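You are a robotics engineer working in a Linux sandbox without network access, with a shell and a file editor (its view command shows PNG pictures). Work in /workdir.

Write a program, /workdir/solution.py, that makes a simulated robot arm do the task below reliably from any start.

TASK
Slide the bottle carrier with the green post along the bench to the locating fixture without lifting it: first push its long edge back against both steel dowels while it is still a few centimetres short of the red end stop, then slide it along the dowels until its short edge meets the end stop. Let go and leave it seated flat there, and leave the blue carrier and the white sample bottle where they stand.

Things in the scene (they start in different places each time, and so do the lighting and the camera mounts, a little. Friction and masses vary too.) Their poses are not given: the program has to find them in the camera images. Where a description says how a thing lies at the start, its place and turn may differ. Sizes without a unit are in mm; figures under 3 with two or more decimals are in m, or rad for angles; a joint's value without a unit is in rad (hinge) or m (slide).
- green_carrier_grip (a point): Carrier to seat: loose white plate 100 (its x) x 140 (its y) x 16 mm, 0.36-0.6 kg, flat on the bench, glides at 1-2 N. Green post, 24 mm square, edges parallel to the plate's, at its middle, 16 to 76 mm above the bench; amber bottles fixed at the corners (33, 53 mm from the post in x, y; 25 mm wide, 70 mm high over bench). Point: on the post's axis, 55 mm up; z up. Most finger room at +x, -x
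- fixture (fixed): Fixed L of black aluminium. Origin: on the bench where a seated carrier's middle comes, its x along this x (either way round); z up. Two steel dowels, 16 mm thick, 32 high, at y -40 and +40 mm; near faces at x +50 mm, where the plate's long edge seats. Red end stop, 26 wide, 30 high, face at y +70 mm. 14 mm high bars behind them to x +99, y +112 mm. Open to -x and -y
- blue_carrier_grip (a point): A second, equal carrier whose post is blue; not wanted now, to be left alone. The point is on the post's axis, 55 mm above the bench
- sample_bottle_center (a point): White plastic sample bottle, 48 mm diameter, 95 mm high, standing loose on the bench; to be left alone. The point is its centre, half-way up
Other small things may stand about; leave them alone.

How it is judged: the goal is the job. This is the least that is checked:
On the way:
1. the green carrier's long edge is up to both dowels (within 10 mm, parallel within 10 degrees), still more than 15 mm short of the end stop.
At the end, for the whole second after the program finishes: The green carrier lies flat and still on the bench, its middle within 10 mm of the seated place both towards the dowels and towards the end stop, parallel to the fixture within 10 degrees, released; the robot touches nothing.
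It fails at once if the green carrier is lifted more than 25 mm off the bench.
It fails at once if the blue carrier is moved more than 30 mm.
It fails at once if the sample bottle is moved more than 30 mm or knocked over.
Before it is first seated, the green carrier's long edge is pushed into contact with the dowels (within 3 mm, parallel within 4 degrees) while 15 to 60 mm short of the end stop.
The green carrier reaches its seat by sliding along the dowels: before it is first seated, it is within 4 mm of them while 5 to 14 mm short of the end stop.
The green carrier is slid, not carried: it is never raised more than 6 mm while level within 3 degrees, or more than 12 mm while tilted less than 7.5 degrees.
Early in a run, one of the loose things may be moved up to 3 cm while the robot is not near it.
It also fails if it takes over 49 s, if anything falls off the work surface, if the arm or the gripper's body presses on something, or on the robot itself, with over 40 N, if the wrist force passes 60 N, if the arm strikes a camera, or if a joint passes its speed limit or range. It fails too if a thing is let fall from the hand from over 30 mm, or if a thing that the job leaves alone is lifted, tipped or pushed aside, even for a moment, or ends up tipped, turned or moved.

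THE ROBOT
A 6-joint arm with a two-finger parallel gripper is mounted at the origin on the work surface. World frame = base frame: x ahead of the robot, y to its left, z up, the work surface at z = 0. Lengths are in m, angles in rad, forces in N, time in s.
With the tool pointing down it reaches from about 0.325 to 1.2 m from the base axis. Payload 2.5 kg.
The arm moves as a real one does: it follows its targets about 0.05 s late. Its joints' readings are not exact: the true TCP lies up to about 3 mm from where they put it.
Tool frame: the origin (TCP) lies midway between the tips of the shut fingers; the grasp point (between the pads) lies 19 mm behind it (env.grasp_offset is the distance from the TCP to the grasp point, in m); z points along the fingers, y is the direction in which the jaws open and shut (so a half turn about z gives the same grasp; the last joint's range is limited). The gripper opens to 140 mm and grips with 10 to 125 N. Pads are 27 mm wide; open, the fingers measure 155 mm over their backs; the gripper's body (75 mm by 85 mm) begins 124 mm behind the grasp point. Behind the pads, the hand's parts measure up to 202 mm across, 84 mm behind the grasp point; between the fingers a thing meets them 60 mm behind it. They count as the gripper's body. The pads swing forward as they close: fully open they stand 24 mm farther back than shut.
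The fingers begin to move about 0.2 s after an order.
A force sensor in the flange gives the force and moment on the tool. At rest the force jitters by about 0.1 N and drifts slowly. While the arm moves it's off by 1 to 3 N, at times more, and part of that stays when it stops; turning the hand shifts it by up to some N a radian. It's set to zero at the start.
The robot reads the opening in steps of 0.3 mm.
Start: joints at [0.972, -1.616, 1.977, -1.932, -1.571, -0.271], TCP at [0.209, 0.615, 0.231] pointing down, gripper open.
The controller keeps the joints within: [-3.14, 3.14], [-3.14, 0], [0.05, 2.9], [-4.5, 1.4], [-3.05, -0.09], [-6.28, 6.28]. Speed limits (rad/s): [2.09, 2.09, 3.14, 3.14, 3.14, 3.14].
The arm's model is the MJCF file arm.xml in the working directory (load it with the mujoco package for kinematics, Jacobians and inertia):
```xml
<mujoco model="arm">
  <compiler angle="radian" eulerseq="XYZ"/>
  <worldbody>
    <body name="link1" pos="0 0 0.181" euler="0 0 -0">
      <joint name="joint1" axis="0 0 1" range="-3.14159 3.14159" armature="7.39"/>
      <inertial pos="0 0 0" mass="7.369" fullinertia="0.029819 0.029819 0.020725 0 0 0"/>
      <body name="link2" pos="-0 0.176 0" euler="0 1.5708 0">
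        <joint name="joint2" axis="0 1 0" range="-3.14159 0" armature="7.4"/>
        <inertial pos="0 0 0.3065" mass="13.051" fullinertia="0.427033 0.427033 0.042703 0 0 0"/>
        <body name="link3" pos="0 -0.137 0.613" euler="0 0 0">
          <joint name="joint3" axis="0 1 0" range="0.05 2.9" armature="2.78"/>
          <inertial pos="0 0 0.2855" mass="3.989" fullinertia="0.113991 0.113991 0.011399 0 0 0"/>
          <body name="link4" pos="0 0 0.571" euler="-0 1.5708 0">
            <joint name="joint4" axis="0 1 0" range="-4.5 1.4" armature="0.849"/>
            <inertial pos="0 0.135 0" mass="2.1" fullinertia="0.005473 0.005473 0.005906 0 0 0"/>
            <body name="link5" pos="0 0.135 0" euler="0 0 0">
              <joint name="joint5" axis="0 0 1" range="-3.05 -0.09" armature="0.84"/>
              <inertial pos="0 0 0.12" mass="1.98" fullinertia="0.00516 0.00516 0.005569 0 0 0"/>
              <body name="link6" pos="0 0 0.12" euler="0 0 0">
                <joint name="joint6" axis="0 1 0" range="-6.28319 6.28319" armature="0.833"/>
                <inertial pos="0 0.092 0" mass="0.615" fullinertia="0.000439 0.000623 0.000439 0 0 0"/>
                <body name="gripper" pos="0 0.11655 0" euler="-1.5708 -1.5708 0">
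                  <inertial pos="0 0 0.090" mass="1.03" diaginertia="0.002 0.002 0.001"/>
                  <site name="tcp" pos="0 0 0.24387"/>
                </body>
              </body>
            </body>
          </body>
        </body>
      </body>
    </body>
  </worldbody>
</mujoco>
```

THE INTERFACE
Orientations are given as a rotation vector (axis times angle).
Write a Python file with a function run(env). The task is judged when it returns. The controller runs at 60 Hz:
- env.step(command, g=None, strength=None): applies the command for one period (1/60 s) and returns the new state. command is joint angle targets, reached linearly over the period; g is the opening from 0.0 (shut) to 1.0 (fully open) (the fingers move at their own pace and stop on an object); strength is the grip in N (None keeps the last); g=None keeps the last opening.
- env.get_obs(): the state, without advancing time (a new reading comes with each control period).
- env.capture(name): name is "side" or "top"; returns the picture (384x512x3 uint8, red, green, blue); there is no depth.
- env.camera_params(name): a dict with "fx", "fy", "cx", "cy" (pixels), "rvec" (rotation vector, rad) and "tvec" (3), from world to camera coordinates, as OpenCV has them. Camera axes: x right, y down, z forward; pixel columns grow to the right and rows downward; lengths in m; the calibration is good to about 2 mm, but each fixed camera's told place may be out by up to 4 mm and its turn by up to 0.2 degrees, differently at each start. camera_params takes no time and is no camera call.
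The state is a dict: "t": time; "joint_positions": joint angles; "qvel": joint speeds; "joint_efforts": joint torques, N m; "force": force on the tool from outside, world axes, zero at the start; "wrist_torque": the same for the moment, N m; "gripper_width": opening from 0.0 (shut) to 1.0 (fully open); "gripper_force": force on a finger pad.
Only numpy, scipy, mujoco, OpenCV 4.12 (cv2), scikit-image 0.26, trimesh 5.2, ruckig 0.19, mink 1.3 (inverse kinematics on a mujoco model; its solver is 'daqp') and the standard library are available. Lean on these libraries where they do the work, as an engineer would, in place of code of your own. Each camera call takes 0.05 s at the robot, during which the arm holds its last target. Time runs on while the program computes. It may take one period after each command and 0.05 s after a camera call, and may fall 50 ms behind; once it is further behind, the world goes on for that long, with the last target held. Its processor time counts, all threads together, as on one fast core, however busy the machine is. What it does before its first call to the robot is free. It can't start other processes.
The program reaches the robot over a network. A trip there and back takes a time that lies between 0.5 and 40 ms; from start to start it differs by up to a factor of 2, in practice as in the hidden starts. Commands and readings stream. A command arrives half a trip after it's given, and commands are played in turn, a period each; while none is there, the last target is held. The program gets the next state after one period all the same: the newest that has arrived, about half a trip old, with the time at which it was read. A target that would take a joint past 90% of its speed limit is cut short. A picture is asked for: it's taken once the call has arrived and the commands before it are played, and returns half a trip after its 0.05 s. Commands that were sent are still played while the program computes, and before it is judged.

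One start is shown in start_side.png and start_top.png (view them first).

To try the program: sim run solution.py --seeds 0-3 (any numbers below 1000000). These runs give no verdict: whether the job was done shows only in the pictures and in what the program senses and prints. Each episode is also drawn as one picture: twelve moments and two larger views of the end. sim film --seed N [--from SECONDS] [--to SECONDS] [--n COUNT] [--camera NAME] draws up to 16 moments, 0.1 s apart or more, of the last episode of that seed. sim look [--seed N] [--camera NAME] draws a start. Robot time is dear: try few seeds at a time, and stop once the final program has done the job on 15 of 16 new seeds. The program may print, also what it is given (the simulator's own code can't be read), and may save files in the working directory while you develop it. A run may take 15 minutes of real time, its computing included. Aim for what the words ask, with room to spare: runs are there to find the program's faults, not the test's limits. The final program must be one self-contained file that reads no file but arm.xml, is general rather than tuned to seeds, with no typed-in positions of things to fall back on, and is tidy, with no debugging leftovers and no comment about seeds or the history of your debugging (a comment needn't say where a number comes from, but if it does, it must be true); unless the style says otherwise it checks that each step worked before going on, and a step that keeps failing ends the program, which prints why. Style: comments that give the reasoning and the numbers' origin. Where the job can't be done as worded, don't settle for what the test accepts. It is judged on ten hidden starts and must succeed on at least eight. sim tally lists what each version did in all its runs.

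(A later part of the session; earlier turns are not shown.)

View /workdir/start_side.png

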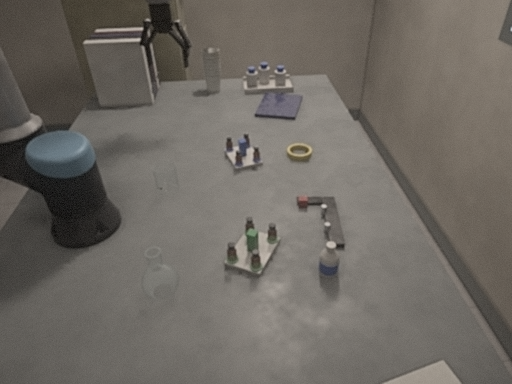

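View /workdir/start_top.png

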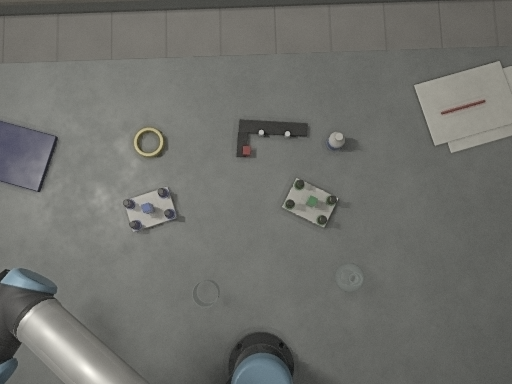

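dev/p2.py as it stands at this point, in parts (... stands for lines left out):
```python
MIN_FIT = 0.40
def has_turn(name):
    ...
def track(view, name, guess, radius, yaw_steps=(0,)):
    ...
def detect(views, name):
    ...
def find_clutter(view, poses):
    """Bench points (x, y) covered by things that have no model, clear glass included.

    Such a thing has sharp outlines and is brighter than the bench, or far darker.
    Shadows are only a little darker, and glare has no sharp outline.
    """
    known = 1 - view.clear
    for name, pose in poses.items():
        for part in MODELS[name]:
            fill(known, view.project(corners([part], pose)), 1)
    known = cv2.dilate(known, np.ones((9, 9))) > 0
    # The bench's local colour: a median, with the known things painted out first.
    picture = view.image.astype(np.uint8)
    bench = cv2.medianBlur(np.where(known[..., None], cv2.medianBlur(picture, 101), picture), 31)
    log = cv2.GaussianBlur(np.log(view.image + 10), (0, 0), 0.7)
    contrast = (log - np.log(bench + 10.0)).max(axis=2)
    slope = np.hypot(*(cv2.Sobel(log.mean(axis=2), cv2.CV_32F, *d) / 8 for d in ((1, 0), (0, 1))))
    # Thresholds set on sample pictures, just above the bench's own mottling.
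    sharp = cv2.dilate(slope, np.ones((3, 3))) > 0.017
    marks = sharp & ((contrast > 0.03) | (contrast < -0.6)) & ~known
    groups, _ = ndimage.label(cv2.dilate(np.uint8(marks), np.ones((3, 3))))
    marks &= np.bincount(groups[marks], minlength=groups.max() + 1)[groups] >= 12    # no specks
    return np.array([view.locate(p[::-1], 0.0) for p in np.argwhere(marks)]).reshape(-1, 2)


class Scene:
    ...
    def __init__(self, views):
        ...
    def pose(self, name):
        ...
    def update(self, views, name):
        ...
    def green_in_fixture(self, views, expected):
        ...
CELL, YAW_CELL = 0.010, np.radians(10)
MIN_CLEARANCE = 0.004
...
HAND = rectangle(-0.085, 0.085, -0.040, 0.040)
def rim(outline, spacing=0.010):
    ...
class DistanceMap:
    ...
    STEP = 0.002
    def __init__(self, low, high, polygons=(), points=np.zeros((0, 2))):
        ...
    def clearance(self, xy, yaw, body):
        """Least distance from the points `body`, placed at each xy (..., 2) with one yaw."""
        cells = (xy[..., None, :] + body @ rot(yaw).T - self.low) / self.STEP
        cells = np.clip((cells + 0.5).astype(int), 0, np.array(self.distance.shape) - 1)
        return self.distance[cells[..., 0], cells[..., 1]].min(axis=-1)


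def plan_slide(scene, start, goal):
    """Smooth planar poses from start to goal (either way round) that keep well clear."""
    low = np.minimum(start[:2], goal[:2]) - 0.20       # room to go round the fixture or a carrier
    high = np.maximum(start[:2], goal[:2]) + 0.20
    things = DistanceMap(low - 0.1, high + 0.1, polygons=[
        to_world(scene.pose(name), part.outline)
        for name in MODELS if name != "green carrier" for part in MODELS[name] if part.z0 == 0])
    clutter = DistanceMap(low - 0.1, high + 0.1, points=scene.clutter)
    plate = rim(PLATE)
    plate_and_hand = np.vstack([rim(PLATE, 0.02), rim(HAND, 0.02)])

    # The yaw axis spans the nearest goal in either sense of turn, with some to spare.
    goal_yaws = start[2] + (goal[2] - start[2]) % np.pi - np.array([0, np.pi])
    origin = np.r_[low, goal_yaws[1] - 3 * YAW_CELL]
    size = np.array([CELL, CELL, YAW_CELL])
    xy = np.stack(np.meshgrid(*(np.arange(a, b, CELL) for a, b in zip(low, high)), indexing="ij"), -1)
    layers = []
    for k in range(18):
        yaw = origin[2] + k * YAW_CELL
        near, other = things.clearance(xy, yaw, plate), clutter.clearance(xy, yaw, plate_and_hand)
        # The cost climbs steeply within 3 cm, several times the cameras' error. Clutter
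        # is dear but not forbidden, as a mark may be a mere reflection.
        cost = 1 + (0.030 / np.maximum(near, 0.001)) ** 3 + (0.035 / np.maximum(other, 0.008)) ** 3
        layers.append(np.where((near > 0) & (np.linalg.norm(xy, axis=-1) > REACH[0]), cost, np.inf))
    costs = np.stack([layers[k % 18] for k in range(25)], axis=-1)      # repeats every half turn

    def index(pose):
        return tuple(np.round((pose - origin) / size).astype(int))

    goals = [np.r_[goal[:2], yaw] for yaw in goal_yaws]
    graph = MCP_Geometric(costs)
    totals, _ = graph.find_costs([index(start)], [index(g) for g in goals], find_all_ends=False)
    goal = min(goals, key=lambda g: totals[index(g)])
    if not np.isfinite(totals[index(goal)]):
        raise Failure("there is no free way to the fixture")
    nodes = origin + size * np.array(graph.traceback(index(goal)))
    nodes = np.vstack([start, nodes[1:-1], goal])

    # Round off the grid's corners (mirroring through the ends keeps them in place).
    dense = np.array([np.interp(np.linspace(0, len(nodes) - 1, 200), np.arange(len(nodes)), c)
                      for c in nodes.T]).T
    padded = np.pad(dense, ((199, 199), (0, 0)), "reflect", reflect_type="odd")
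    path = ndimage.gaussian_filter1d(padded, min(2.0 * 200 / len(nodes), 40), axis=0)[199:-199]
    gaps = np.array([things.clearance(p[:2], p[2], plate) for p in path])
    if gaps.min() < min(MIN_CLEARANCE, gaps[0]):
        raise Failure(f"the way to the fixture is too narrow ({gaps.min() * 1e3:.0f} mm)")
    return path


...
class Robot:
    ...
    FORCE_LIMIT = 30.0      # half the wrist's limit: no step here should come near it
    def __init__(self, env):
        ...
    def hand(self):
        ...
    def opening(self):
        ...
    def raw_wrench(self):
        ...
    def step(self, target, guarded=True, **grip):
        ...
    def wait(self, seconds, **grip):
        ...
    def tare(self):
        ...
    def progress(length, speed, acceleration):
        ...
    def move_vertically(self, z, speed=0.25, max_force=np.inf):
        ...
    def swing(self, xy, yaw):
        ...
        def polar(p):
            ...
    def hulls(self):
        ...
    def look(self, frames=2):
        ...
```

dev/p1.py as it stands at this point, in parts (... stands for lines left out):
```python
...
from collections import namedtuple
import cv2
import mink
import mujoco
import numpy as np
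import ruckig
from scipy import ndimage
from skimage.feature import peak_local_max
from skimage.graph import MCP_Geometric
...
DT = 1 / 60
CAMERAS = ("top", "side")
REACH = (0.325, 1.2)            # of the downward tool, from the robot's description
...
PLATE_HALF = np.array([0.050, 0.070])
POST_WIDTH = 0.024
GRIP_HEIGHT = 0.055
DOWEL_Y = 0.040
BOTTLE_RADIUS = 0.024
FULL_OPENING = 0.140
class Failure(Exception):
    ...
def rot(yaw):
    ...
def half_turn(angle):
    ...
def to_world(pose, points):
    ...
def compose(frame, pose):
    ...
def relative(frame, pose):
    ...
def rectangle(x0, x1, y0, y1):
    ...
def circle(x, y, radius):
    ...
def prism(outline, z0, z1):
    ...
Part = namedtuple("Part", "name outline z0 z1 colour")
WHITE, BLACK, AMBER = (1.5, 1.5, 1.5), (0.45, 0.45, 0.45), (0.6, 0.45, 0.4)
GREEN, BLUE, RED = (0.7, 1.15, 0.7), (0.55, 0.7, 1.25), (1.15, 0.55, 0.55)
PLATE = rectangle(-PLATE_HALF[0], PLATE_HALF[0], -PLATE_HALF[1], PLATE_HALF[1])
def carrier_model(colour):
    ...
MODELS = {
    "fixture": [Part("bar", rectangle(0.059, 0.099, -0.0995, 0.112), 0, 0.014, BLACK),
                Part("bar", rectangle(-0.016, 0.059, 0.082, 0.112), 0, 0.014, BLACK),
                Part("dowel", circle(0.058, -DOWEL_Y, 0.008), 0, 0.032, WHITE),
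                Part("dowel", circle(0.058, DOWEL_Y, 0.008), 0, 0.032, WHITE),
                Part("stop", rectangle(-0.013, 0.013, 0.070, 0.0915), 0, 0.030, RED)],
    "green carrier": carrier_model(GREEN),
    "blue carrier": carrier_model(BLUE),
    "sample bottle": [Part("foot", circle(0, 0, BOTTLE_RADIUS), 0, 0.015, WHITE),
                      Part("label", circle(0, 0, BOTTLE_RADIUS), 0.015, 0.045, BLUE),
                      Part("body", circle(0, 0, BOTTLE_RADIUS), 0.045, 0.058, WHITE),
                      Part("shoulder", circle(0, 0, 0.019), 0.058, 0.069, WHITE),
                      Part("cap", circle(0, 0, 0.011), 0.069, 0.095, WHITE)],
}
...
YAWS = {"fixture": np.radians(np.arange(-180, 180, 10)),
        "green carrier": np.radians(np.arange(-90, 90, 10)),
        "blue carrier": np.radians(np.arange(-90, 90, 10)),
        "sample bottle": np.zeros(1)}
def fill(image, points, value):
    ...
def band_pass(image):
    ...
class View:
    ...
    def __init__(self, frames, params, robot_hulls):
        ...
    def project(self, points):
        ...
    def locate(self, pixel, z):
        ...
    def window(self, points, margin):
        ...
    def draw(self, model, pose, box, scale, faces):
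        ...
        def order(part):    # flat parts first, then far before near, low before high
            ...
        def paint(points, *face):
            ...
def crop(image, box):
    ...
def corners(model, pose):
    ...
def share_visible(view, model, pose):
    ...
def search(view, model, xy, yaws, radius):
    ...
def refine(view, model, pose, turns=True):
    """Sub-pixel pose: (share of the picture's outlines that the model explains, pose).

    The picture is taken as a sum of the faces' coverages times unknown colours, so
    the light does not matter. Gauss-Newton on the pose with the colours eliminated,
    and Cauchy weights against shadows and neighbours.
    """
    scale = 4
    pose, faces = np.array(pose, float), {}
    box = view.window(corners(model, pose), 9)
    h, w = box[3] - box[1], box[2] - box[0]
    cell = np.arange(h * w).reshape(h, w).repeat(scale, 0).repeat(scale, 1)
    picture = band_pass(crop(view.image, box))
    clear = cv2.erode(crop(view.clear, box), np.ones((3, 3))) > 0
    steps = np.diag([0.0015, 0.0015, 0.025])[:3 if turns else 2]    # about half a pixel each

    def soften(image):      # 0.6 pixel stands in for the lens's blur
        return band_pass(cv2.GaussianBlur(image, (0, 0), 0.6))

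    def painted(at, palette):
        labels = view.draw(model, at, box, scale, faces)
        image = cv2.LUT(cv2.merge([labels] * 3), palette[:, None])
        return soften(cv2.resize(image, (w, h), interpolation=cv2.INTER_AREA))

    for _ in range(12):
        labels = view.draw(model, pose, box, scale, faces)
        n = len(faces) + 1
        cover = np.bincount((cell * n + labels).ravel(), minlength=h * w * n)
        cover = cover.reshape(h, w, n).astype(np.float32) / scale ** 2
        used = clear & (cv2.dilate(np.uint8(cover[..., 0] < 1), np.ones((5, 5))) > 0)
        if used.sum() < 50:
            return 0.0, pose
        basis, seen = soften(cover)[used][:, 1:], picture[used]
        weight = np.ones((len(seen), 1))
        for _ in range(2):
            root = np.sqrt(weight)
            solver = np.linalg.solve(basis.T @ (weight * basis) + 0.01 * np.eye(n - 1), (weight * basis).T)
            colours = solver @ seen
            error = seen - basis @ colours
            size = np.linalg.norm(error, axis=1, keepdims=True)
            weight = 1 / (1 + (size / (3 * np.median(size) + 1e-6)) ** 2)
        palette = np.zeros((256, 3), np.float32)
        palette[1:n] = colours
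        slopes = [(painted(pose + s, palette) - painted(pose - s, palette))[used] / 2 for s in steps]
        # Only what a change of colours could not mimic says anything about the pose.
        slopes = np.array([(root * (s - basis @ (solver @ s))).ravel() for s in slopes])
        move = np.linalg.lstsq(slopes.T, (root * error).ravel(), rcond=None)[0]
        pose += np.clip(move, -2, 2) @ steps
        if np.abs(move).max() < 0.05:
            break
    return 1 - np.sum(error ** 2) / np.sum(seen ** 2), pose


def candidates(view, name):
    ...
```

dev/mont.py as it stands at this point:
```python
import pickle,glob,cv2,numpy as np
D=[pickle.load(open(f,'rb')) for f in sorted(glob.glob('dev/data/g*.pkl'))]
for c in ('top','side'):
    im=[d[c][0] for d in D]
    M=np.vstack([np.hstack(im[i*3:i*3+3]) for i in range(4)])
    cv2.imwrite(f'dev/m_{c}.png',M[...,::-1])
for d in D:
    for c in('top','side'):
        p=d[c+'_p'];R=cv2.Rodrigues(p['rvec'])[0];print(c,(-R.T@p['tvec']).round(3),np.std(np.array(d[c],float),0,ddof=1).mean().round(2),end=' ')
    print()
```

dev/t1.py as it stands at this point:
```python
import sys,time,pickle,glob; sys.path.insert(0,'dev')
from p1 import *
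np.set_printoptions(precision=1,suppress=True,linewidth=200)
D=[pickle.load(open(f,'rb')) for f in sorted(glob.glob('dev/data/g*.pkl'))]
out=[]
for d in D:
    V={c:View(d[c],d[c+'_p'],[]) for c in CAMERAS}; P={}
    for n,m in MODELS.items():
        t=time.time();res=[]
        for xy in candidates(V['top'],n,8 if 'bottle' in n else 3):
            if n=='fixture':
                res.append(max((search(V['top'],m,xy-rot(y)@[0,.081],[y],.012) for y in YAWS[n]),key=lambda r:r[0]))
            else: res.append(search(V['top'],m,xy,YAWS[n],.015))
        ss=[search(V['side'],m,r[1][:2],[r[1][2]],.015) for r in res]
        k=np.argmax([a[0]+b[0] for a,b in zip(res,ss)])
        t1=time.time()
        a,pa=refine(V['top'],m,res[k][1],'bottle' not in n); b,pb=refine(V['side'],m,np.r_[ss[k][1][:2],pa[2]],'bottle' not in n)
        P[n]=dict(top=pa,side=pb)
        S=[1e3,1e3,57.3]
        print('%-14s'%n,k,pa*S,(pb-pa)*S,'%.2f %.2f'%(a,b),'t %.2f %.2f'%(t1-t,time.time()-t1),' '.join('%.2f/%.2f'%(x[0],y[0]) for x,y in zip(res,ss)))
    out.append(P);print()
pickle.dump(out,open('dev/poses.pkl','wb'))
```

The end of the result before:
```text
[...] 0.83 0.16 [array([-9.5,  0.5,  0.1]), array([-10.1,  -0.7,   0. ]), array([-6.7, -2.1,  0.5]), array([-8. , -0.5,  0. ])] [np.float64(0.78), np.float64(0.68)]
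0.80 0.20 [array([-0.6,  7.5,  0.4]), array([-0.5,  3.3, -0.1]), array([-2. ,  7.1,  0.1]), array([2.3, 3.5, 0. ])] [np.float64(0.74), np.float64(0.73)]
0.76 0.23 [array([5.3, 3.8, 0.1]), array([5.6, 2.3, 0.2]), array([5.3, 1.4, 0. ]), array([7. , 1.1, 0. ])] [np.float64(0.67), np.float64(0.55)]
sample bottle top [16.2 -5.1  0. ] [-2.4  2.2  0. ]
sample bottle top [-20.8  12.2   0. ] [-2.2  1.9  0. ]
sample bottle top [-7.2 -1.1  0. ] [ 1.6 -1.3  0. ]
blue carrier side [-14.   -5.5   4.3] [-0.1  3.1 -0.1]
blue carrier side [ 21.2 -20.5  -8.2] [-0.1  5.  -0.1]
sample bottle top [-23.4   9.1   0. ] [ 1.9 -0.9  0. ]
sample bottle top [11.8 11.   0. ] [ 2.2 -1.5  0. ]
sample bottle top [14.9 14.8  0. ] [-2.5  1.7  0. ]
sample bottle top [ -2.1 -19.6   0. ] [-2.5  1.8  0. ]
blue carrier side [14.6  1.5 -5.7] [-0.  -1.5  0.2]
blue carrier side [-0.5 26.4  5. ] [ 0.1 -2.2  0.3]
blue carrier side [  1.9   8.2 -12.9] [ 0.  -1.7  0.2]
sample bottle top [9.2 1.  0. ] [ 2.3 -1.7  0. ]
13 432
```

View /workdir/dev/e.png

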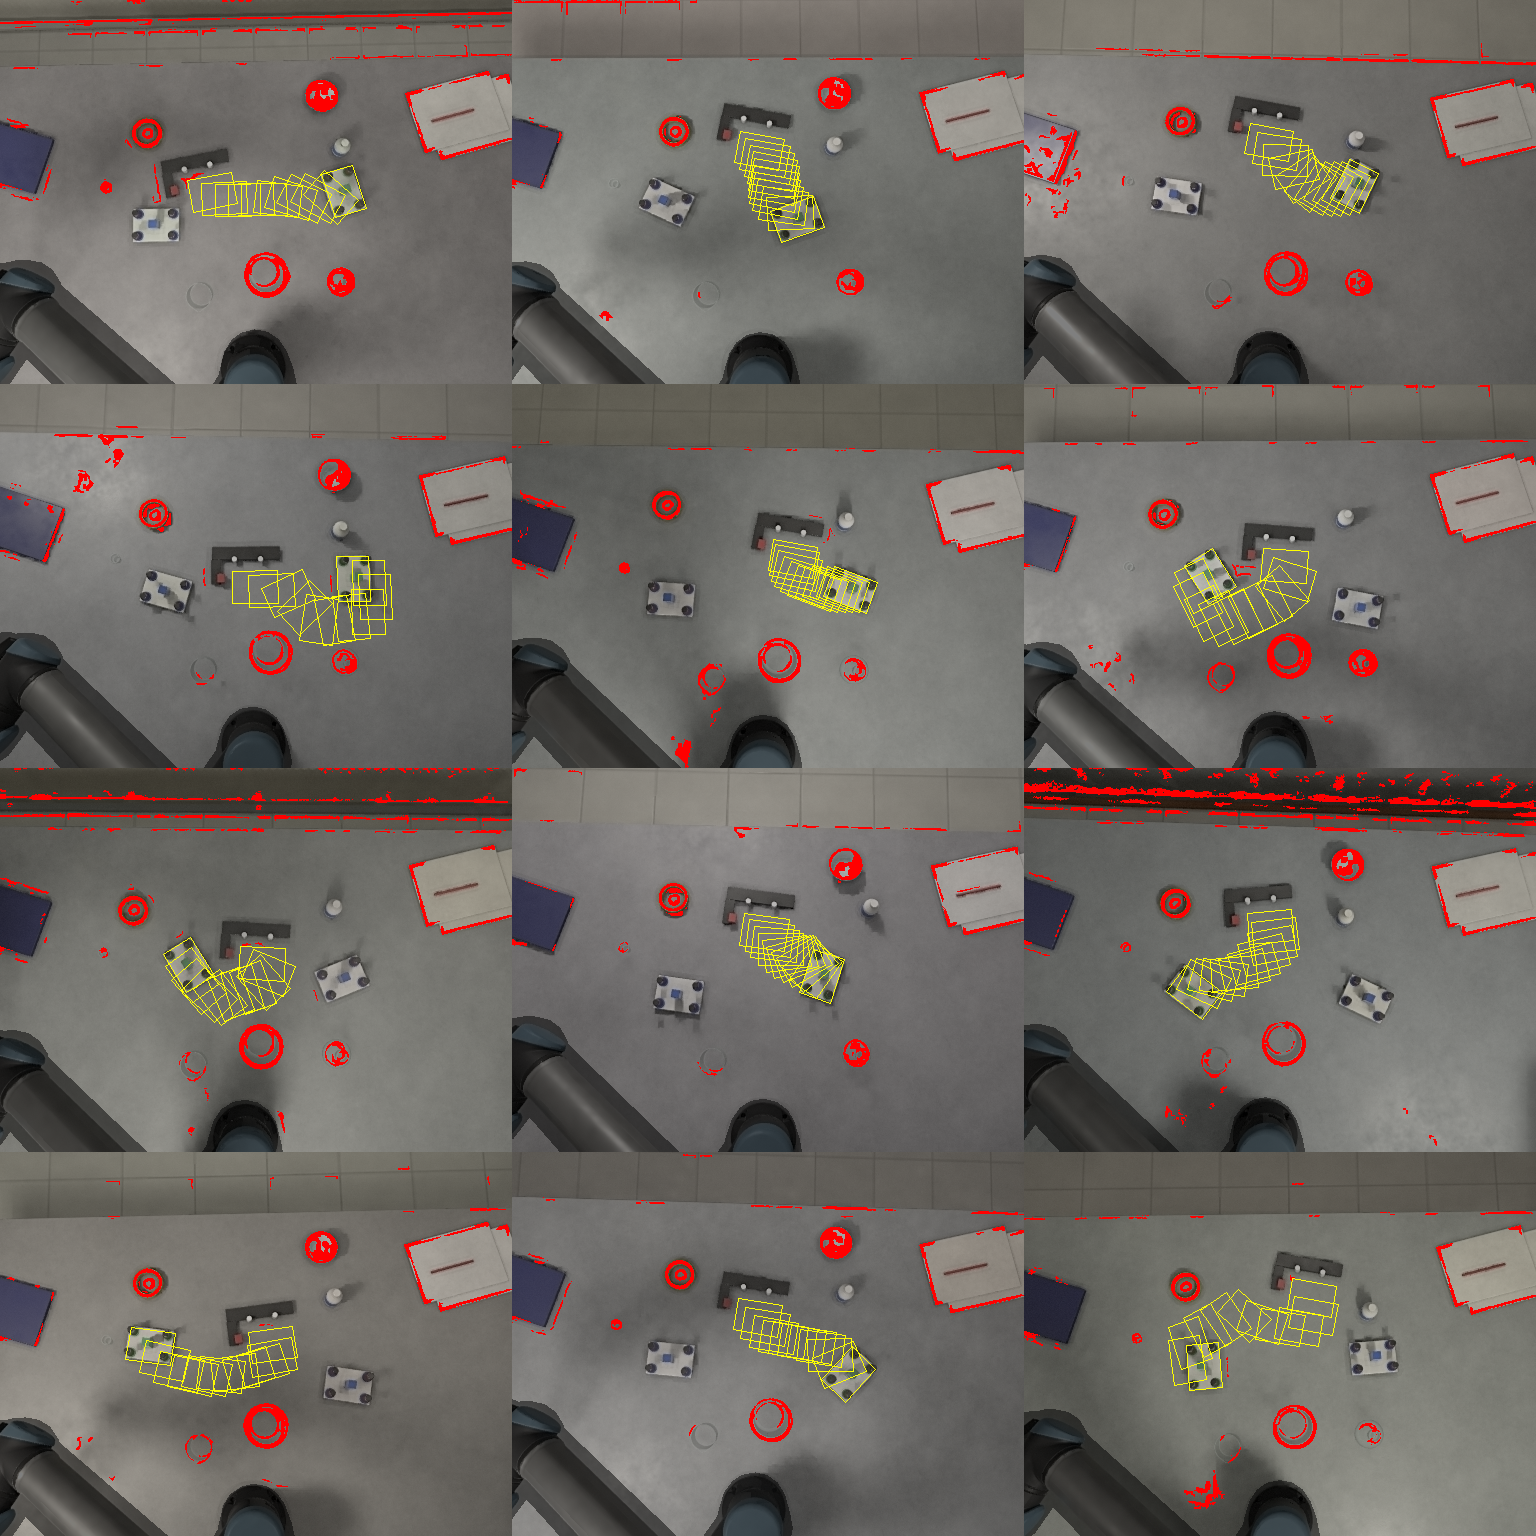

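```bash
cd /workdir; python3 - <<'E'
s=open('dev/p2.py').read()
s=s.replace("    known = cv2.dilate(known, np.ones((9, 9))) > 0\n","    # A rim of 9 pixels (27 mm) takes in their contact shadows, which have a bright fringe.\n    known = ndimage.distance_transform_edt(known == 0) <= 9\n")
s=s.replace("np.log(view.image + 10), (0, 0), 0.7)","np.log(view.image + 10), (0, 0), 0.5)").replace("> 0.017","> 0.023")
open('dev/p2.py','w').write(s)
E
cat > dev/p3.py <<'E'


# ---------------------------------------------------------------- the job

TRAVEL_Z = 0.28         # fingertips well over the tallest glassware seen (about 0.19 m)
HOVER_Z = 0.13          # over the 95 mm bottle, and the side camera sees under the fingers
READY_OPENING = 0.064   # 20 mm each side of the post, twice the cameras' worst error
GRIP_FORCE = 40.0
# The 140 mm edge covers the dowel at y +40 only when at most 30 mm short of the end
# stop, and it has to be more than 15 mm short: aim between the two.
SHORT = 0.023
STAGING = np.array([-0.025, -SHORT, 0.0])       # in the fixture's frame, clear of everything
PRESS_DOWN = 4.0        # more than the sensor's error in motion, so the plate stays on the bench
PRESS_DOWELS = 9.0      # well above the drag of the plate so pressed (about 3 N)


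def bench_follow(robot):
    """Change of height for this period that keeps the plate lightly on the bench."""
    return np.clip(0.0003 * (robot.wrench[2] - PRESS_DOWN), -0.004, 0.004) * DT


def grip_post(robot, scene):
    """Grip the green post across the plate's x, where the fingers have most room."""
    name = "green carrier"
    grip_z = GRIP_HEIGHT - robot.env.grasp_offset
    for _ in range(3):
        robot.wait(0.2, g=READY_OPENING / FULL_OPENING, strength=GRIP_FORCE)
        if not scene.update(robot.look(), name):
            continue
        pose = scene.pose(name)
        robot.swing(pose[:2], robot.target[3] + half_turn(pose[2] - robot.target[3]))
        robot.wait(0.15)
        robot.tare()
        if robot.move_vertically(grip_z, speed=0.08, max_force=8.0):
            robot.wait(0.15)
            robot.tare()
            robot.wait(DT, g=0.0)
            for _ in range(round(1.2 / DT)):
                robot.step(robot.target + [0, 0, bench_follow(robot) * (robot.obs["gripper_force"] > 5), 0])
            if abs(robot.opening() - POST_WIDTH) < 0.004 and robot.obs["gripper_force"] > 5:
                return
        release(robot)
    raise Failure("could not find and grip the green post")


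def release(robot):
    """Open just clear of the post, then rise straight up."""
    robot.wait(DT, g=READY_OPENING / FULL_OPENING, guarded=False)
    for _ in range(round(2.0 / DT)):
        robot.step(robot.target, guarded=False)
        if robot.opening() > READY_OPENING - 0.006:
            return robot.move_vertically(HOVER_Z)
    raise Failure("the fingers did not open")


def held_pose(robot):
    return robot.target[[0, 1, 3]]


def slide(robot, path, speed):
    """Slide the held carrier along planar poses; a turn counts as the corners' travel."""
    strides = np.linalg.norm(np.diff(path, axis=0) * [1, 1, np.linalg.norm(PLATE_HALF)], axis=1)
    along = np.r_[0, np.cumsum(strides)]
    for share in robot.progress(along[-1], speed, 0.2):
        x, y, yaw = (np.interp(share * along[-1], along, c) for c in path.T)
        robot.step([x, y, robot.target[2] + bench_follow(robot), yaw])
        if np.linalg.norm(robot.wrench[:2]) > 14.0:
            raise Failure("the carrier ran into something on the way")
    robot.wait(0.2)


def bring_to_staging(robot, scene):
    """Slide to the staging pose. Returns the fixture's pose as the arm finds it, which
    is free of the cameras' and the joints' offsets and of the post's place in the pads."""
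    views = robot.look()
    for name in ("blue carrier", "sample bottle"):
        scene.update(views, name)
    slide(robot, plan_slide(scene, held_pose(robot), compose(scene.pose("fixture"), STAGING)), 0.10)
    for _ in range(3):
        seen = scene.green_in_fixture(robot.look(3), STAGING)
        if seen is None:
            continue
        held = held_pose(robot)
        yaw = scene.pose("fixture")[2]
        fixture = np.r_[held[:2] - rot(yaw) @ seen[:2], yaw]
        goal = np.r_[to_world(fixture, STAGING[:2]), held[2] - seen[2]]
        print("staging", seen * [1e3, 1e3, 57.3], (fixture - scene.pose("fixture")) * 1e3)
        if np.abs(seen - STAGING)[1] < 0.002 and abs(seen[2]) < np.radians(1):
            return fixture
        slide(robot, np.array([held, goal]), 0.04)
    raise Failure("could not line the carrier up in front of the dowels")


def feel(robot, fixture, speed_along):
    """One period of pressing towards the dowels while moving along them.

    The hand yields to the moment about the point midway between the dowels, which is
    zero when both bear alike. Returns the push (towards dowels, towards end stop).
    """
    axes = rot(fixture[2])
    push = -robot.wrench[:2] @ axes
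    pivot = to_world(fixture, [PLATE_HALF[0], 0.0])
    arm = robot.target[:2] - pivot
    moment = robot.wrench[5] + arm[0] * robot.wrench[1] - arm[1] * robot.wrench[0]
    turn = np.clip(0.05 * moment, -0.02, 0.02) * (push[0] > 0.6 * PRESS_DOWELS)
    towards = np.clip(0.0008 * (PRESS_DOWELS - push[0]), -0.006, 0.006)
    velocity = axes @ [towards, speed_along] + turn * np.array([-arm[1], arm[0]])
    robot.step(robot.target + np.r_[velocity * DT, bench_follow(robot), turn * DT])
    return push, moment


def push_to_dowels(robot, fixture):
    held = held_pose(robot)
    slide(robot, np.array([held, held + np.r_[rot(fixture[2]) @ [-0.007 - relative(fixture, held)[0], 0], 0]]), 0.04)
    steady = 0
    for _ in range(round(6.0 / DT)):
        push, moment = feel(robot, fixture, 0.0)
        depth = relative(fixture, held_pose(robot))[0]
        if depth > 0.008:
            break
        steady = steady + 1 if push[0] > 0.8 * PRESS_DOWELS and abs(moment) < 0.5 * DOWEL_Y * push[0] else 0
        if steady * DT > 0.4:
            print("dowels", relative(fixture, held_pose(robot)) * [1e3, 1e3, 57.3], push, moment)
            return
    raise Failure("the carrier did not come to bear on both dowels")


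def slide_to_stop(robot, fixture):
    steady = 0
    push = np.zeros(2)
    for _ in range(round(8.0 / DT)):
        push, _ = feel(robot, fixture, np.clip(0.0010 * (14.0 - push[1]), -0.006, 0.010))
        if relative(fixture, held_pose(robot))[1] > 0.010:
            break
        steady = steady + 1 if push[1] > 12.0 else 0
        if steady * DT > 0.25:
            print("stop", relative(fixture, held_pose(robot)) * [1e3, 1e3, 57.3], push)
            return
    raise Failure("the carrier did not meet the end stop")


def run(env):
    robot = Robot(env)
    try:
        scene = Scene(robot.look(3))
        robot.move_vertically(TRAVEL_Z)
        pose = scene.pose("green carrier")
        robot.wait(DT, g=READY_OPENING / FULL_OPENING)
        robot.swing(pose[:2], robot.target[3] + half_turn(pose[2] - robot.target[3]))
        robot.move_vertically(HOVER_Z)
        grip_post(robot, scene)
        fixture = bring_to_staging(robot, scene)
        push_to_dowels(robot, fixture)
        slide_to_stop(robot, fixture)
        release(robot)
        robot.wait(0.2)
        print("final", scene.green_in_fixture(robot.look(), np.zeros(3)) * [1e3, 1e3, 57.3])
    except Failure as why:
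        print("Stopped:", why)
E
cat > dev/h.py <<'E'

# ---- development harness
import pickle as _pk, time as _tm
_run=run
def run(env):
    np.set_printoptions(precision=2,suppress=True,linewidth=200)
    L=[];G={};looks=[];ev=[]
    s0=Robot.step
    def step(self,*a,**k):
        G['r']=self
        try: return s0(self,*a,**k)
        finally: L.append(np.r_[self.obs['t'],self.target,self.hand(),self.raw_wrench()-self.zero,self.opening(),self.obs['gripper_force']])
    Robot.step=step
    l0=Robot.look
    def look(self,*a,**k):
        v=l0(self,*a,**k);looks.append((env.get_obs()['t'],{c:dict(x.__dict__,image=x.image.astype('f2')) for c,x in v.items()}));return v
    Robot.look=look
    u0=Scene.update
    def upd(self,v,n):
        G['s']=self;p=self.pose(n);r=u0(self,v,n);d=(self.pose(n)-p)*[1e3,1e3,57.3]
        if not r or np.abs(d).max()>1.5: print('  update t=%.1f'%env.get_obs()['t'],n,r,d)
        return r
    Scene.update=upd
    def wrap(n):
        f=globals()[n]
        def g(*a,**k):
            ev.append((n,env.get_obs()['t']));r=f(*a,**k)
            if n=='plan_slide': G['path']=r
            if n=='bring_to_staging': G['fix']=r
            return r
        globals()[n]=g
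    for n in ('grip_post','plan_slide','bring_to_staging','push_to_dowels','slide_to_stop','release'): wrap(n)
    try:
        _run(env)
        print('  done t=%.1f'%env.get_obs()['t'],' '.join('%s@%.1f'%(n[:6],t) for n,t in ev))
        r=G['r']
        if r.target[2]>.1 and TRUTH:
            r.move_vertically(.3);r.swing([.21,.61],r.target[3]);r.wait(.2);v=r.look(3);sc=G['s']
            for c in CAMERAS:
                f=sc.seen['fixture'][c];p=track(v[c],'green carrier',f,.02)
                print('  clear view',c,None if p is None else relative(f,p)*[1e3,1e3,57.3],[(track(v[c],n,sc.seen[n][c],.03)-sc.seen[n][c])[:2]*1e3 for n in ('blue carrier','sample bottle')])
    finally:
        _pk.dump(dict(L=np.array(L),looks=looks,ev=ev,seen=G['s'].seen if 's' in G else None,clutter=G['s'].clutter if 's' in G else None,path=G.get('path'),fix=G.get('fix')),open('/workdir/dev/data/r%d.pkl'%_tm.time_ns(),'wb'))
TRUTH=True
E
cat > dev/plot.py <<'E'
import pickle,glob,sys,numpy as np,cv2
n=int(sys.argv[1]);t0=float(sys.argv[2]) if len(sys.argv)>2 else 0
o=[]
for f in sorted(glob.glob('dev/data/r*.pkl'))[-n:]:
    d=pickle.load(open(f,'rb'));L=d['L'];ev=dict(d['ev'])
    a=ev['grip_post']+2 if t0==0 else ev['push_to_dowels'];b=ev.get('release',L[-1,0])+1.5
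    L=L[(L[:,0]>a)&(L[:,0]<b)];t=L[:,0]
    fx=d['fix'] if d['fix'] is not None else d['seen']['fixture']['top'];c,s=np.cos(fx[2]),np.sin(fx[2]);R=np.array([[c,-s],[s,c]])
    F=L[:,9:11]@R;P=(L[:,5:7]-fx[:2])@R*1e3;T=(L[:,1:3]-fx[:2])@R*1e3
    yw=lambda y:((y-fx[2]+np.pi/2)%np.pi-np.pi/2)*57.3
    pan=[('F x r,y g,z b',[F[:,0],F[:,1],L[:,11]],-20,20),('Mz*10 r, z-36 g(cmd) b(act), yaw k',[L[:,14]*10,L[:,3]*1e3-36,L[:,7]*1e3-36,yw(L[:,8])],-4,4),('x r y g, opening-24 b',[P[:,0],P[:,1],L[:,15]*1e3-24,T[:,0],T[:,1]],-30,10)]
    col=[]
    for nm,ys,lo,hi in pan:
        W,H=800,240;im=np.full((H,W,3),255,'u1');X=(t-a)/(b-a)*W
        for k in np.linspace(lo,hi,9): y=int((hi-k)/(hi-lo)*H);cv2.line(im,(0,y),(W,y),(220,220,220));cv2.putText(im,'%g'%k,(0,y),0,.35,(0,0,0))
        for k in range(int(a)+1,int(b)+1): x=int((k-a)/(b-a)*W);cv2.line(im,(x,0),(x,H),(230,230,230));cv2.putText(im,str(k),(x,H-2),0,.35,(0,0,0))
        for y,cc in zip(ys,[(0,0,255),(0,160,0),(255,0,0),(0,0,0),(0,0,0)]): cv2.polylines(im,[np.c_[X,np.clip((hi-y)/(hi-lo)*H,-5,H+5)].astype('i4')],False,cc)
        cv2.putText(im,nm,(40,12),0,.45,(0,0,0));col.append(im)
    o.append(np.vstack(col))
if len(o)%2:o.append(o[0]*0)
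cv2.imwrite('dev/plot.png',np.vstack([np.hstack(o[i:i+2]) for i in range(0,len(o),2)]))
E
cat dev/p1.py dev/p2.py dev/p3.py > solution.py; cat solution.py dev/h.py > dev/try.py; sim run dev/try.py --seeds 0-1; python3 dev/plot.py 2
```

View /workdir/dev/plot.png

```text
seed 0: ran (23.39 s, 1.53 s of it while the program computed)
  peaks (forces smoothed over 0.04 s; joint_speed as a share of its limit): {'wrist_N': 19.0, 'joint_speed': 0.42}
  printed:
      update t=6.6 green carrier True [  2.69 -16.54  -0.  ]
    staging [-23.25 -24.35   0.4 ] [-1.46  1.66  0.  ]
    Stopped: the carrier did not come to bear on both dowels
      done t=22.1 grip_p@5.9 bring_@10.3 plan_s@10.7 push_t@15.1
seed 1: ran (33.18 s, 2.15 s of it while the program computed)
  peaks (forces smoothed over 0.04 s; joint_speed as a share of its limit): {'wrist_N': 23.41, 'joint_speed': 0.37}
  printed:
      update t=7.2 green carrier True [ 22.79 -10.22   0.05]
    staging [-24.92 -21.61   0.55] [ 0.17 -1.38  0.  ]
    dowels [  1.61 -20.56  -1.24] [10.63 -3.48] -0.100457060099754
    stop [ 1.51 -1.31 -0.52] [ 8.33 13.05]
    final [ 0.51 -3.83  0.02]
      done t=27.7 grip_p@6.5 bring_@11.1 plan_s@11.5 push_t@17.9 slide_@23.2 releas@25.7
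      clear view top [-0.89 -0.41 -0.06] [array([0.01, 0.02]), array([0.11, 0.09])]
      clear view side [ 0.47 -3.68 -0.  ] [array([-0.13,  0.34]), array([0.02, 0.04])]
seed 0 drawn, picture: /workdir/pics/film_14_0.png
seed 1 drawn, picture: /workdir/pics/film_14_1.png
2 run
```

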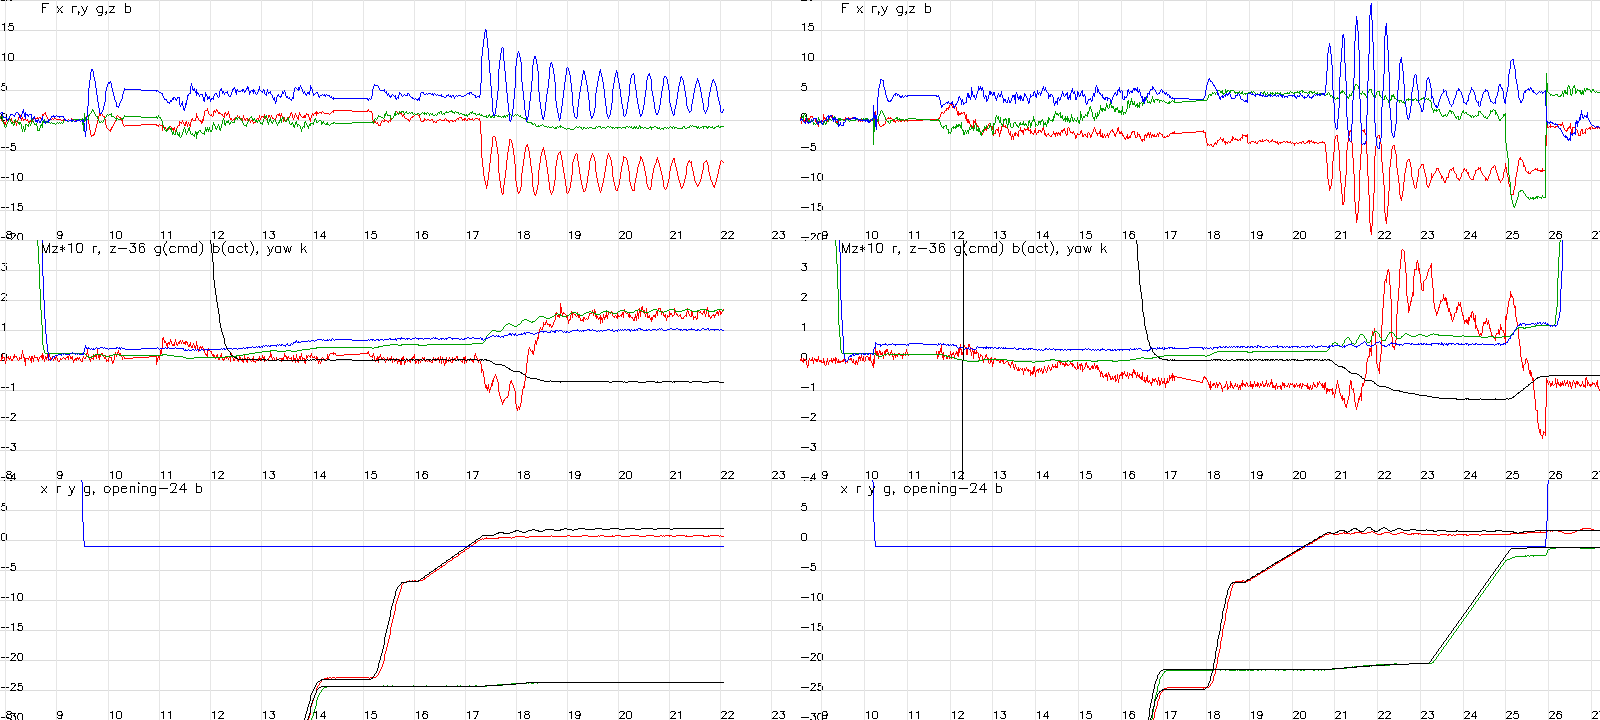

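View /workdir/pics/film_14_1.png

```bash
cd /workdir; cat > dev/ov.py <<'E'
import pickle,glob,sys
exec(open('solution.py').read())
def mk(x):
    v=View.__new__(View);v.__dict__.update(x);v.image=v.image.astype('f4');return v
def ov(v,items,box,S=9):
    im=cv2.resize(np.clip(crop(v.image,box)*1.4,0,255).astype('u1'),None,fx=S,fy=S,interpolation=cv2.INTER_CUBIC);raw=im.copy()
    for m,p in items:
        l=v.draw(m,p,box,S,{});e=(l!=np.roll(l,1,0))|(l!=np.roll(l,1,1));im[e]=(255,0,0)
    c=cv2.resize(crop(v.clear,box),None,fx=S,fy=S,interpolation=cv2.INTER_NEAREST);im[c==0,2]=160
    return np.hstack([raw,im])
if __name__=='__main__':
    d=pickle.load(open(sorted(glob.glob('dev/data/r*.pkl'))[-1],'rb'));o=[]
    for k,g in((3,STAGING),(-1,np.zeros(3))):
        v=mk(d['looks'][k][1]['side']);f=d['seen']['fixture']['side'];p=track(v,'green carrier',compose(f,g),.02)
        c=v.project(np.r_[f[:2],.02]).astype(int);o.append(ov(v,[(MODELS['fixture'],f),(MODELS['green carrier'],p)],np.r_[c-[40,38],c+[50,38]]))
    cv2.imwrite('dev/z.png',np.vstack(o)[...,::-1])
E
python3 dev/ov.py
```

View /workdir/dev/z.png

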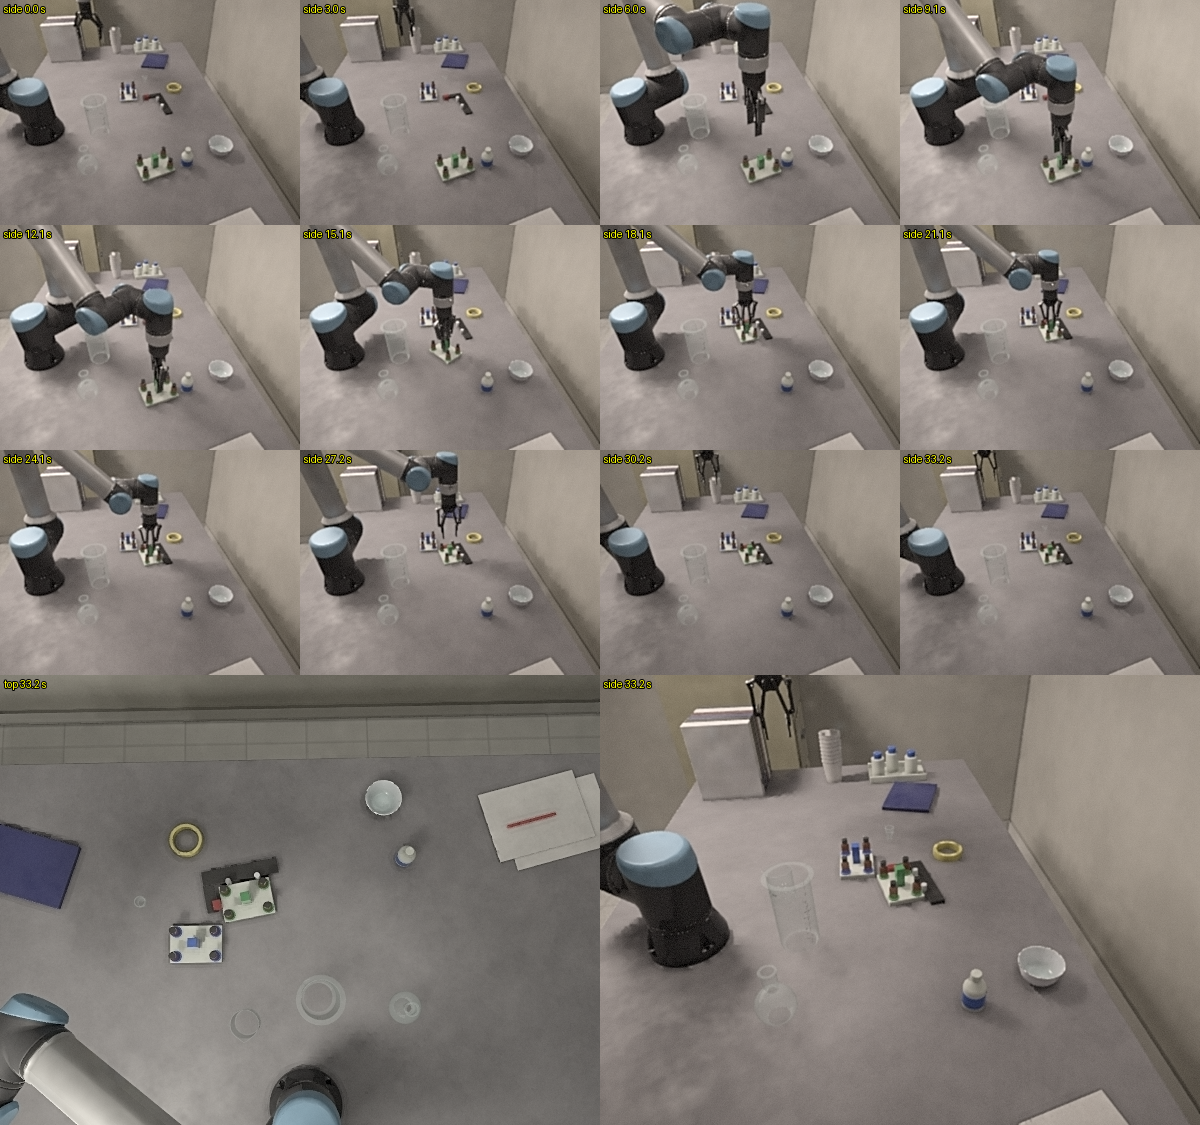

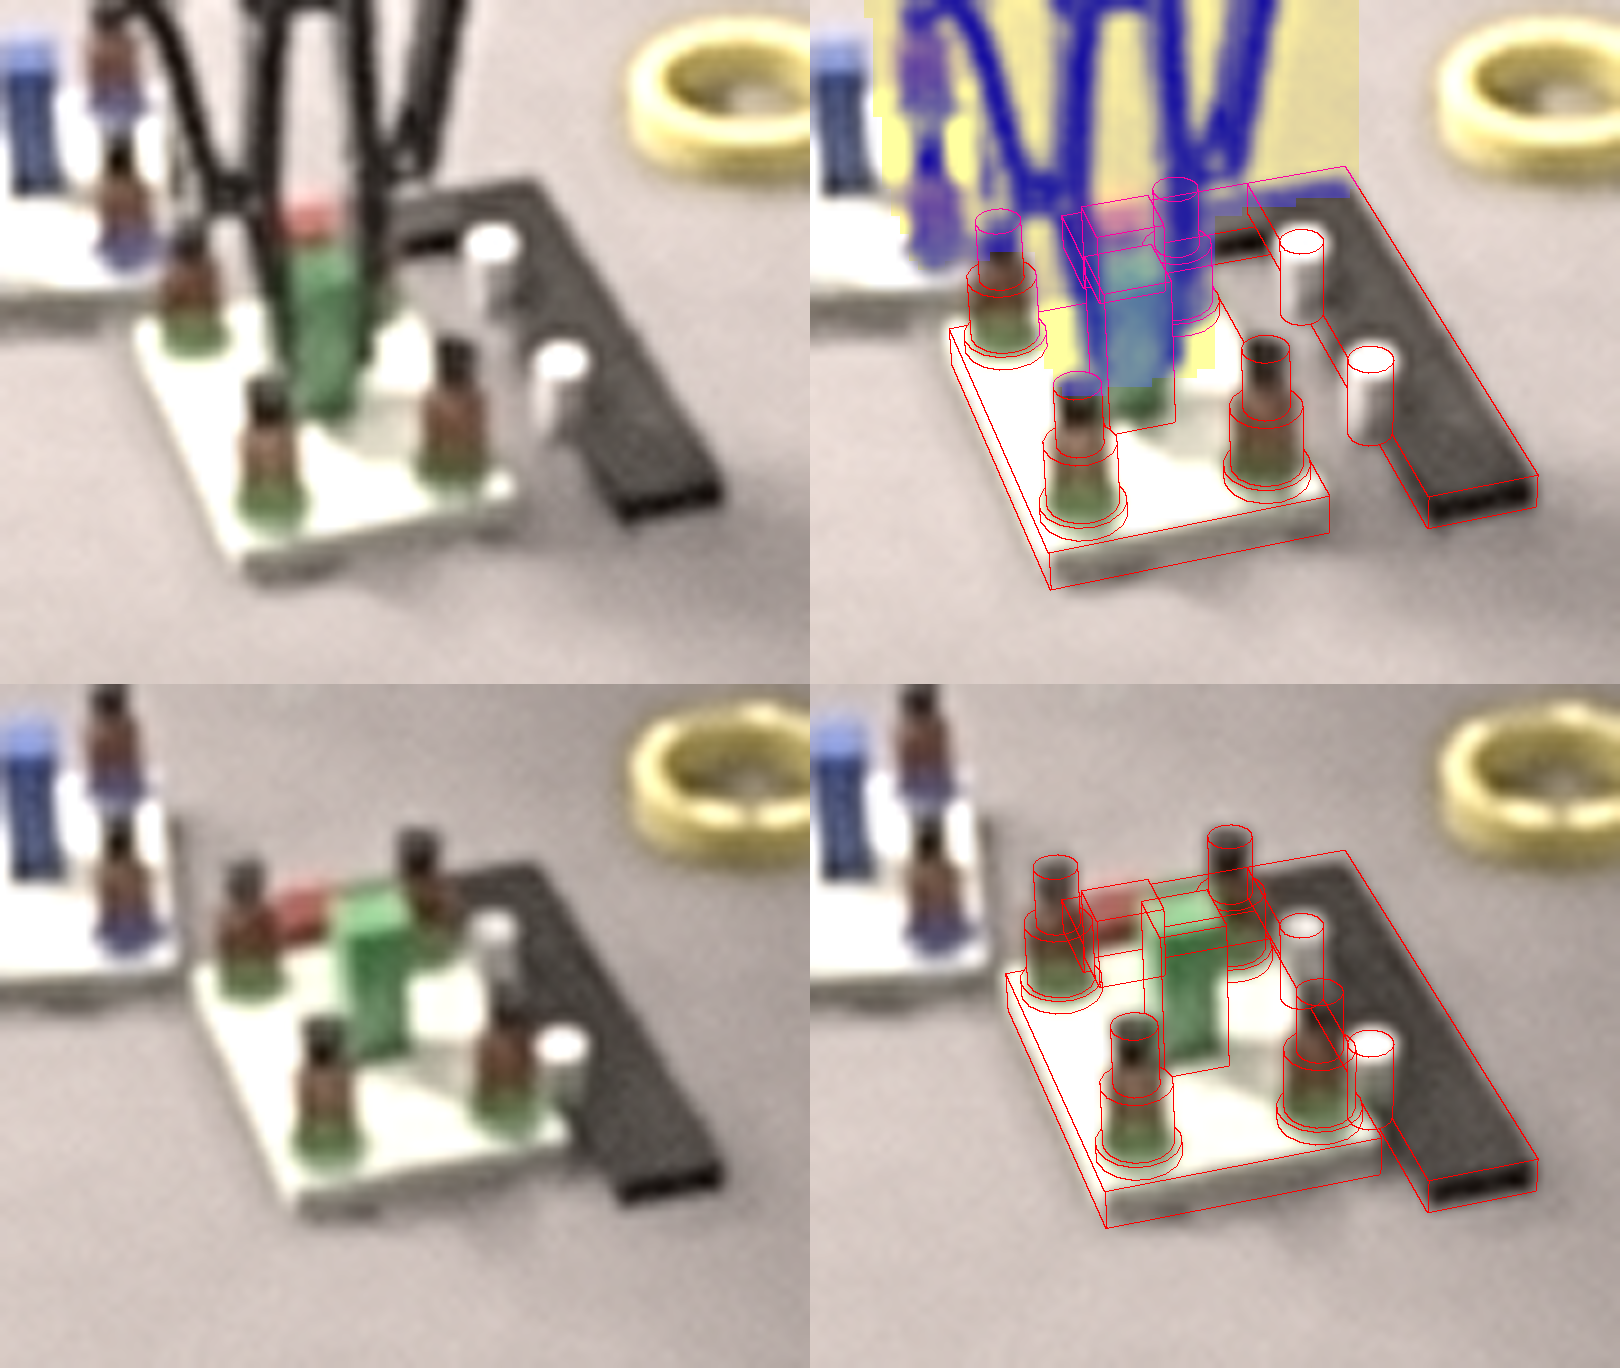

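```bash
cd /workdir; cat > dev/t5.py <<'E'
import pickle,glob,sys
src=open('solution.py').read()
g,sg=float(sys.argv[1]),float(sys.argv[2])
src=src.replace("band_pass(crop(view.image, box))","band_pass(128*(crop(view.image, box)/128)**%f)"%g).replace("(0, 0), 0.6))","(0, 0), %f))"%sg)
exec(src)
np.set_printoptions(precision=2,suppress=True,linewidth=200)
D=[pickle.load(open(f,'rb')) for f in sorted(glob.glob('dev/data/g*.pkl'))]
PP=pickle.load(open('dev/poses.pkl','rb'));E=[];Q=[]
for d,P in zip(D,PP):
    V={c:View(d[c],d[c+'_p'],[]) for c in CAMERAS};r={}
    for n in list(MODELS)[:3]:
        for c in CAMERAS:
            f,r[n,c]=refine(V[c],MODELS[n],P[n][c]);Q.append(f)
    E.append(np.mean([(r[n,'side']-r['fixture','side']-r[n,'top']+r['fixture','top'])*[1e3,1e3,57.3] for n in list(MODELS)[1:3]],0))
d=pickle.load(open(sorted(glob.glob('dev/data/r*.pkl'))[-1],'rb'))
def mk(x):
    v=View.__new__(View);v.__dict__.update(x);v.image=v.image.astype('f4');return v
S=[]
for c in CAMERAS:
    f=refine(mk(d['looks'][0][1][c]),MODELS['fixture'],d['seen']['fixture'][c])[1]
    S.append(relative(f,refine(mk(d['looks'][-1][1][c]),MODELS['green carrier'],f)[1])*[1e3,1e3,57.3])
print(g,sg,'bias',np.mean(E,0),'sd',np.std(E,0),'fit',np.reshape(Q,(-1,2)).mean(0),'seated',*S)
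E
export OMP_NUM_THREADS=1; for g in 1 1.6 2.2; do for s in 0.4 0.6 0.8 1.0; do python3 dev/t5.py $g $s & done; wait; done
cat > dev/diff.py <<'E'
import pickle,glob,sys,numpy as np,cv2
o=[]
for f in sorted(glob.glob('dev/data/r*.pkl'))[-int(sys.argv[1]):]:
    d=pickle.load(open(f,'rb'));a,b=[d['looks'][k][1]['top']['image'].astype('f4').mean(2) for k in (0,-1)]
    im=np.clip(np.dstack([a,b,b])*1.5,0,255).astype('u1')
    hp=lambda x:x-cv2.GaussianBlur(x,(0,0),6)
    im=np.clip(128+4*np.dstack([hp(a),hp(b),hp(b)]),0,255).astype('u1')
    o.append(im[60:340,70:430])
while len(o)%4:o.append(o[0]*0)
cv2.imwrite('dev/diff.png',np.vstack([np.hstack(o[i:i+4]) for i in range(0,len(o),4)])[...,::-1])
E
python3 dev/diff.py 1
```

View /workdir/dev/diff.png

```text
1.0 0.6 bias [ 0.81 -2.12 -0.13] sd [0.92 0.78 0.18] fit [0.76 0.75] seated [-0.89 -0.42 -0.08] [ 0.54 -3.84  0.1 ]
1.0 0.8 bias [ 0.99 -2.21 -0.11] sd [0.96 0.89 0.18] fit [0.71 0.78] seated [-1.19 -0.41 -0.1 ] [ 0.51 -3.77  0.07]
1.0 0.4 bias [ 0.66 -2.04 -0.11] sd [0.88 0.83 0.18] fit [0.78 0.67] seated [-0.56 -0.21 -0.07] [ 0.71 -3.98  0.03]
1.0 1.0 bias [ 1.17 -2.25 -0.14] sd [1.03 1.1  0.2 ] fit [0.66 0.77] seated [-1.4  -0.42 -0.13] [ 0.31 -3.59  0.02]
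1.6 0.8 bias [ 0.75 -1.68 -0.15] sd [0.87 0.7  0.18] fit [0.72 0.8 ] seated [-1.23 -0.72 -0.12] [ 0.45 -2.03 -0.08]
1.6 1.0 bias [ 0.93 -1.59 -0.17] sd [0.94 0.66 0.2 ] fit [0.66 0.79] seated [-1.4  -0.69 -0.11] [ 0.47 -1.84 -0.08]
1.6 0.4 bias [ 0.47 -1.68 -0.11] sd [0.79 0.63 0.17] fit [0.78 0.71] seated [-0.53 -0.26 -0.06] [ 0.74 -2.78 -0.04]
1.6 0.6 bias [ 0.59 -1.68 -0.09] sd [0.84 0.55 0.16] fit [0.77 0.78] seated [-0.86 -0.53 -0.05] [ 0.5  -2.57 -0.08]
2.2 1.0 bias [ 0.63 -1.02 -0.18] sd [0.88 0.89 0.28] fit [0.67 0.8 ] seated [-1.27 -0.81 -0.02] [ 0.35 -1.31 -0.07]
2.2 0.8 bias [ 0.59 -1.18 -0.14] sd [0.81 0.84 0.21] fit [0.72 0.81] seated [-1.02 -0.77 -0.01] [ 0.46 -1.31 -0.04]
2.2 0.6 bias [ 0.43 -1.24 -0.09] sd [0.76 0.62 0.17] fit [0.76 0.8 ] seated [-0.78 -0.55 -0.04] [ 0.5  -1.27 -0.14]
2.2 0.4 bias [ 0.29 -1.35 -0.08] sd [0.74 0.58 0.12] fit [0.77 0.73] seated [-0.48 -0.36 -0.01] [ 0.43 -2.42  0.04]
```

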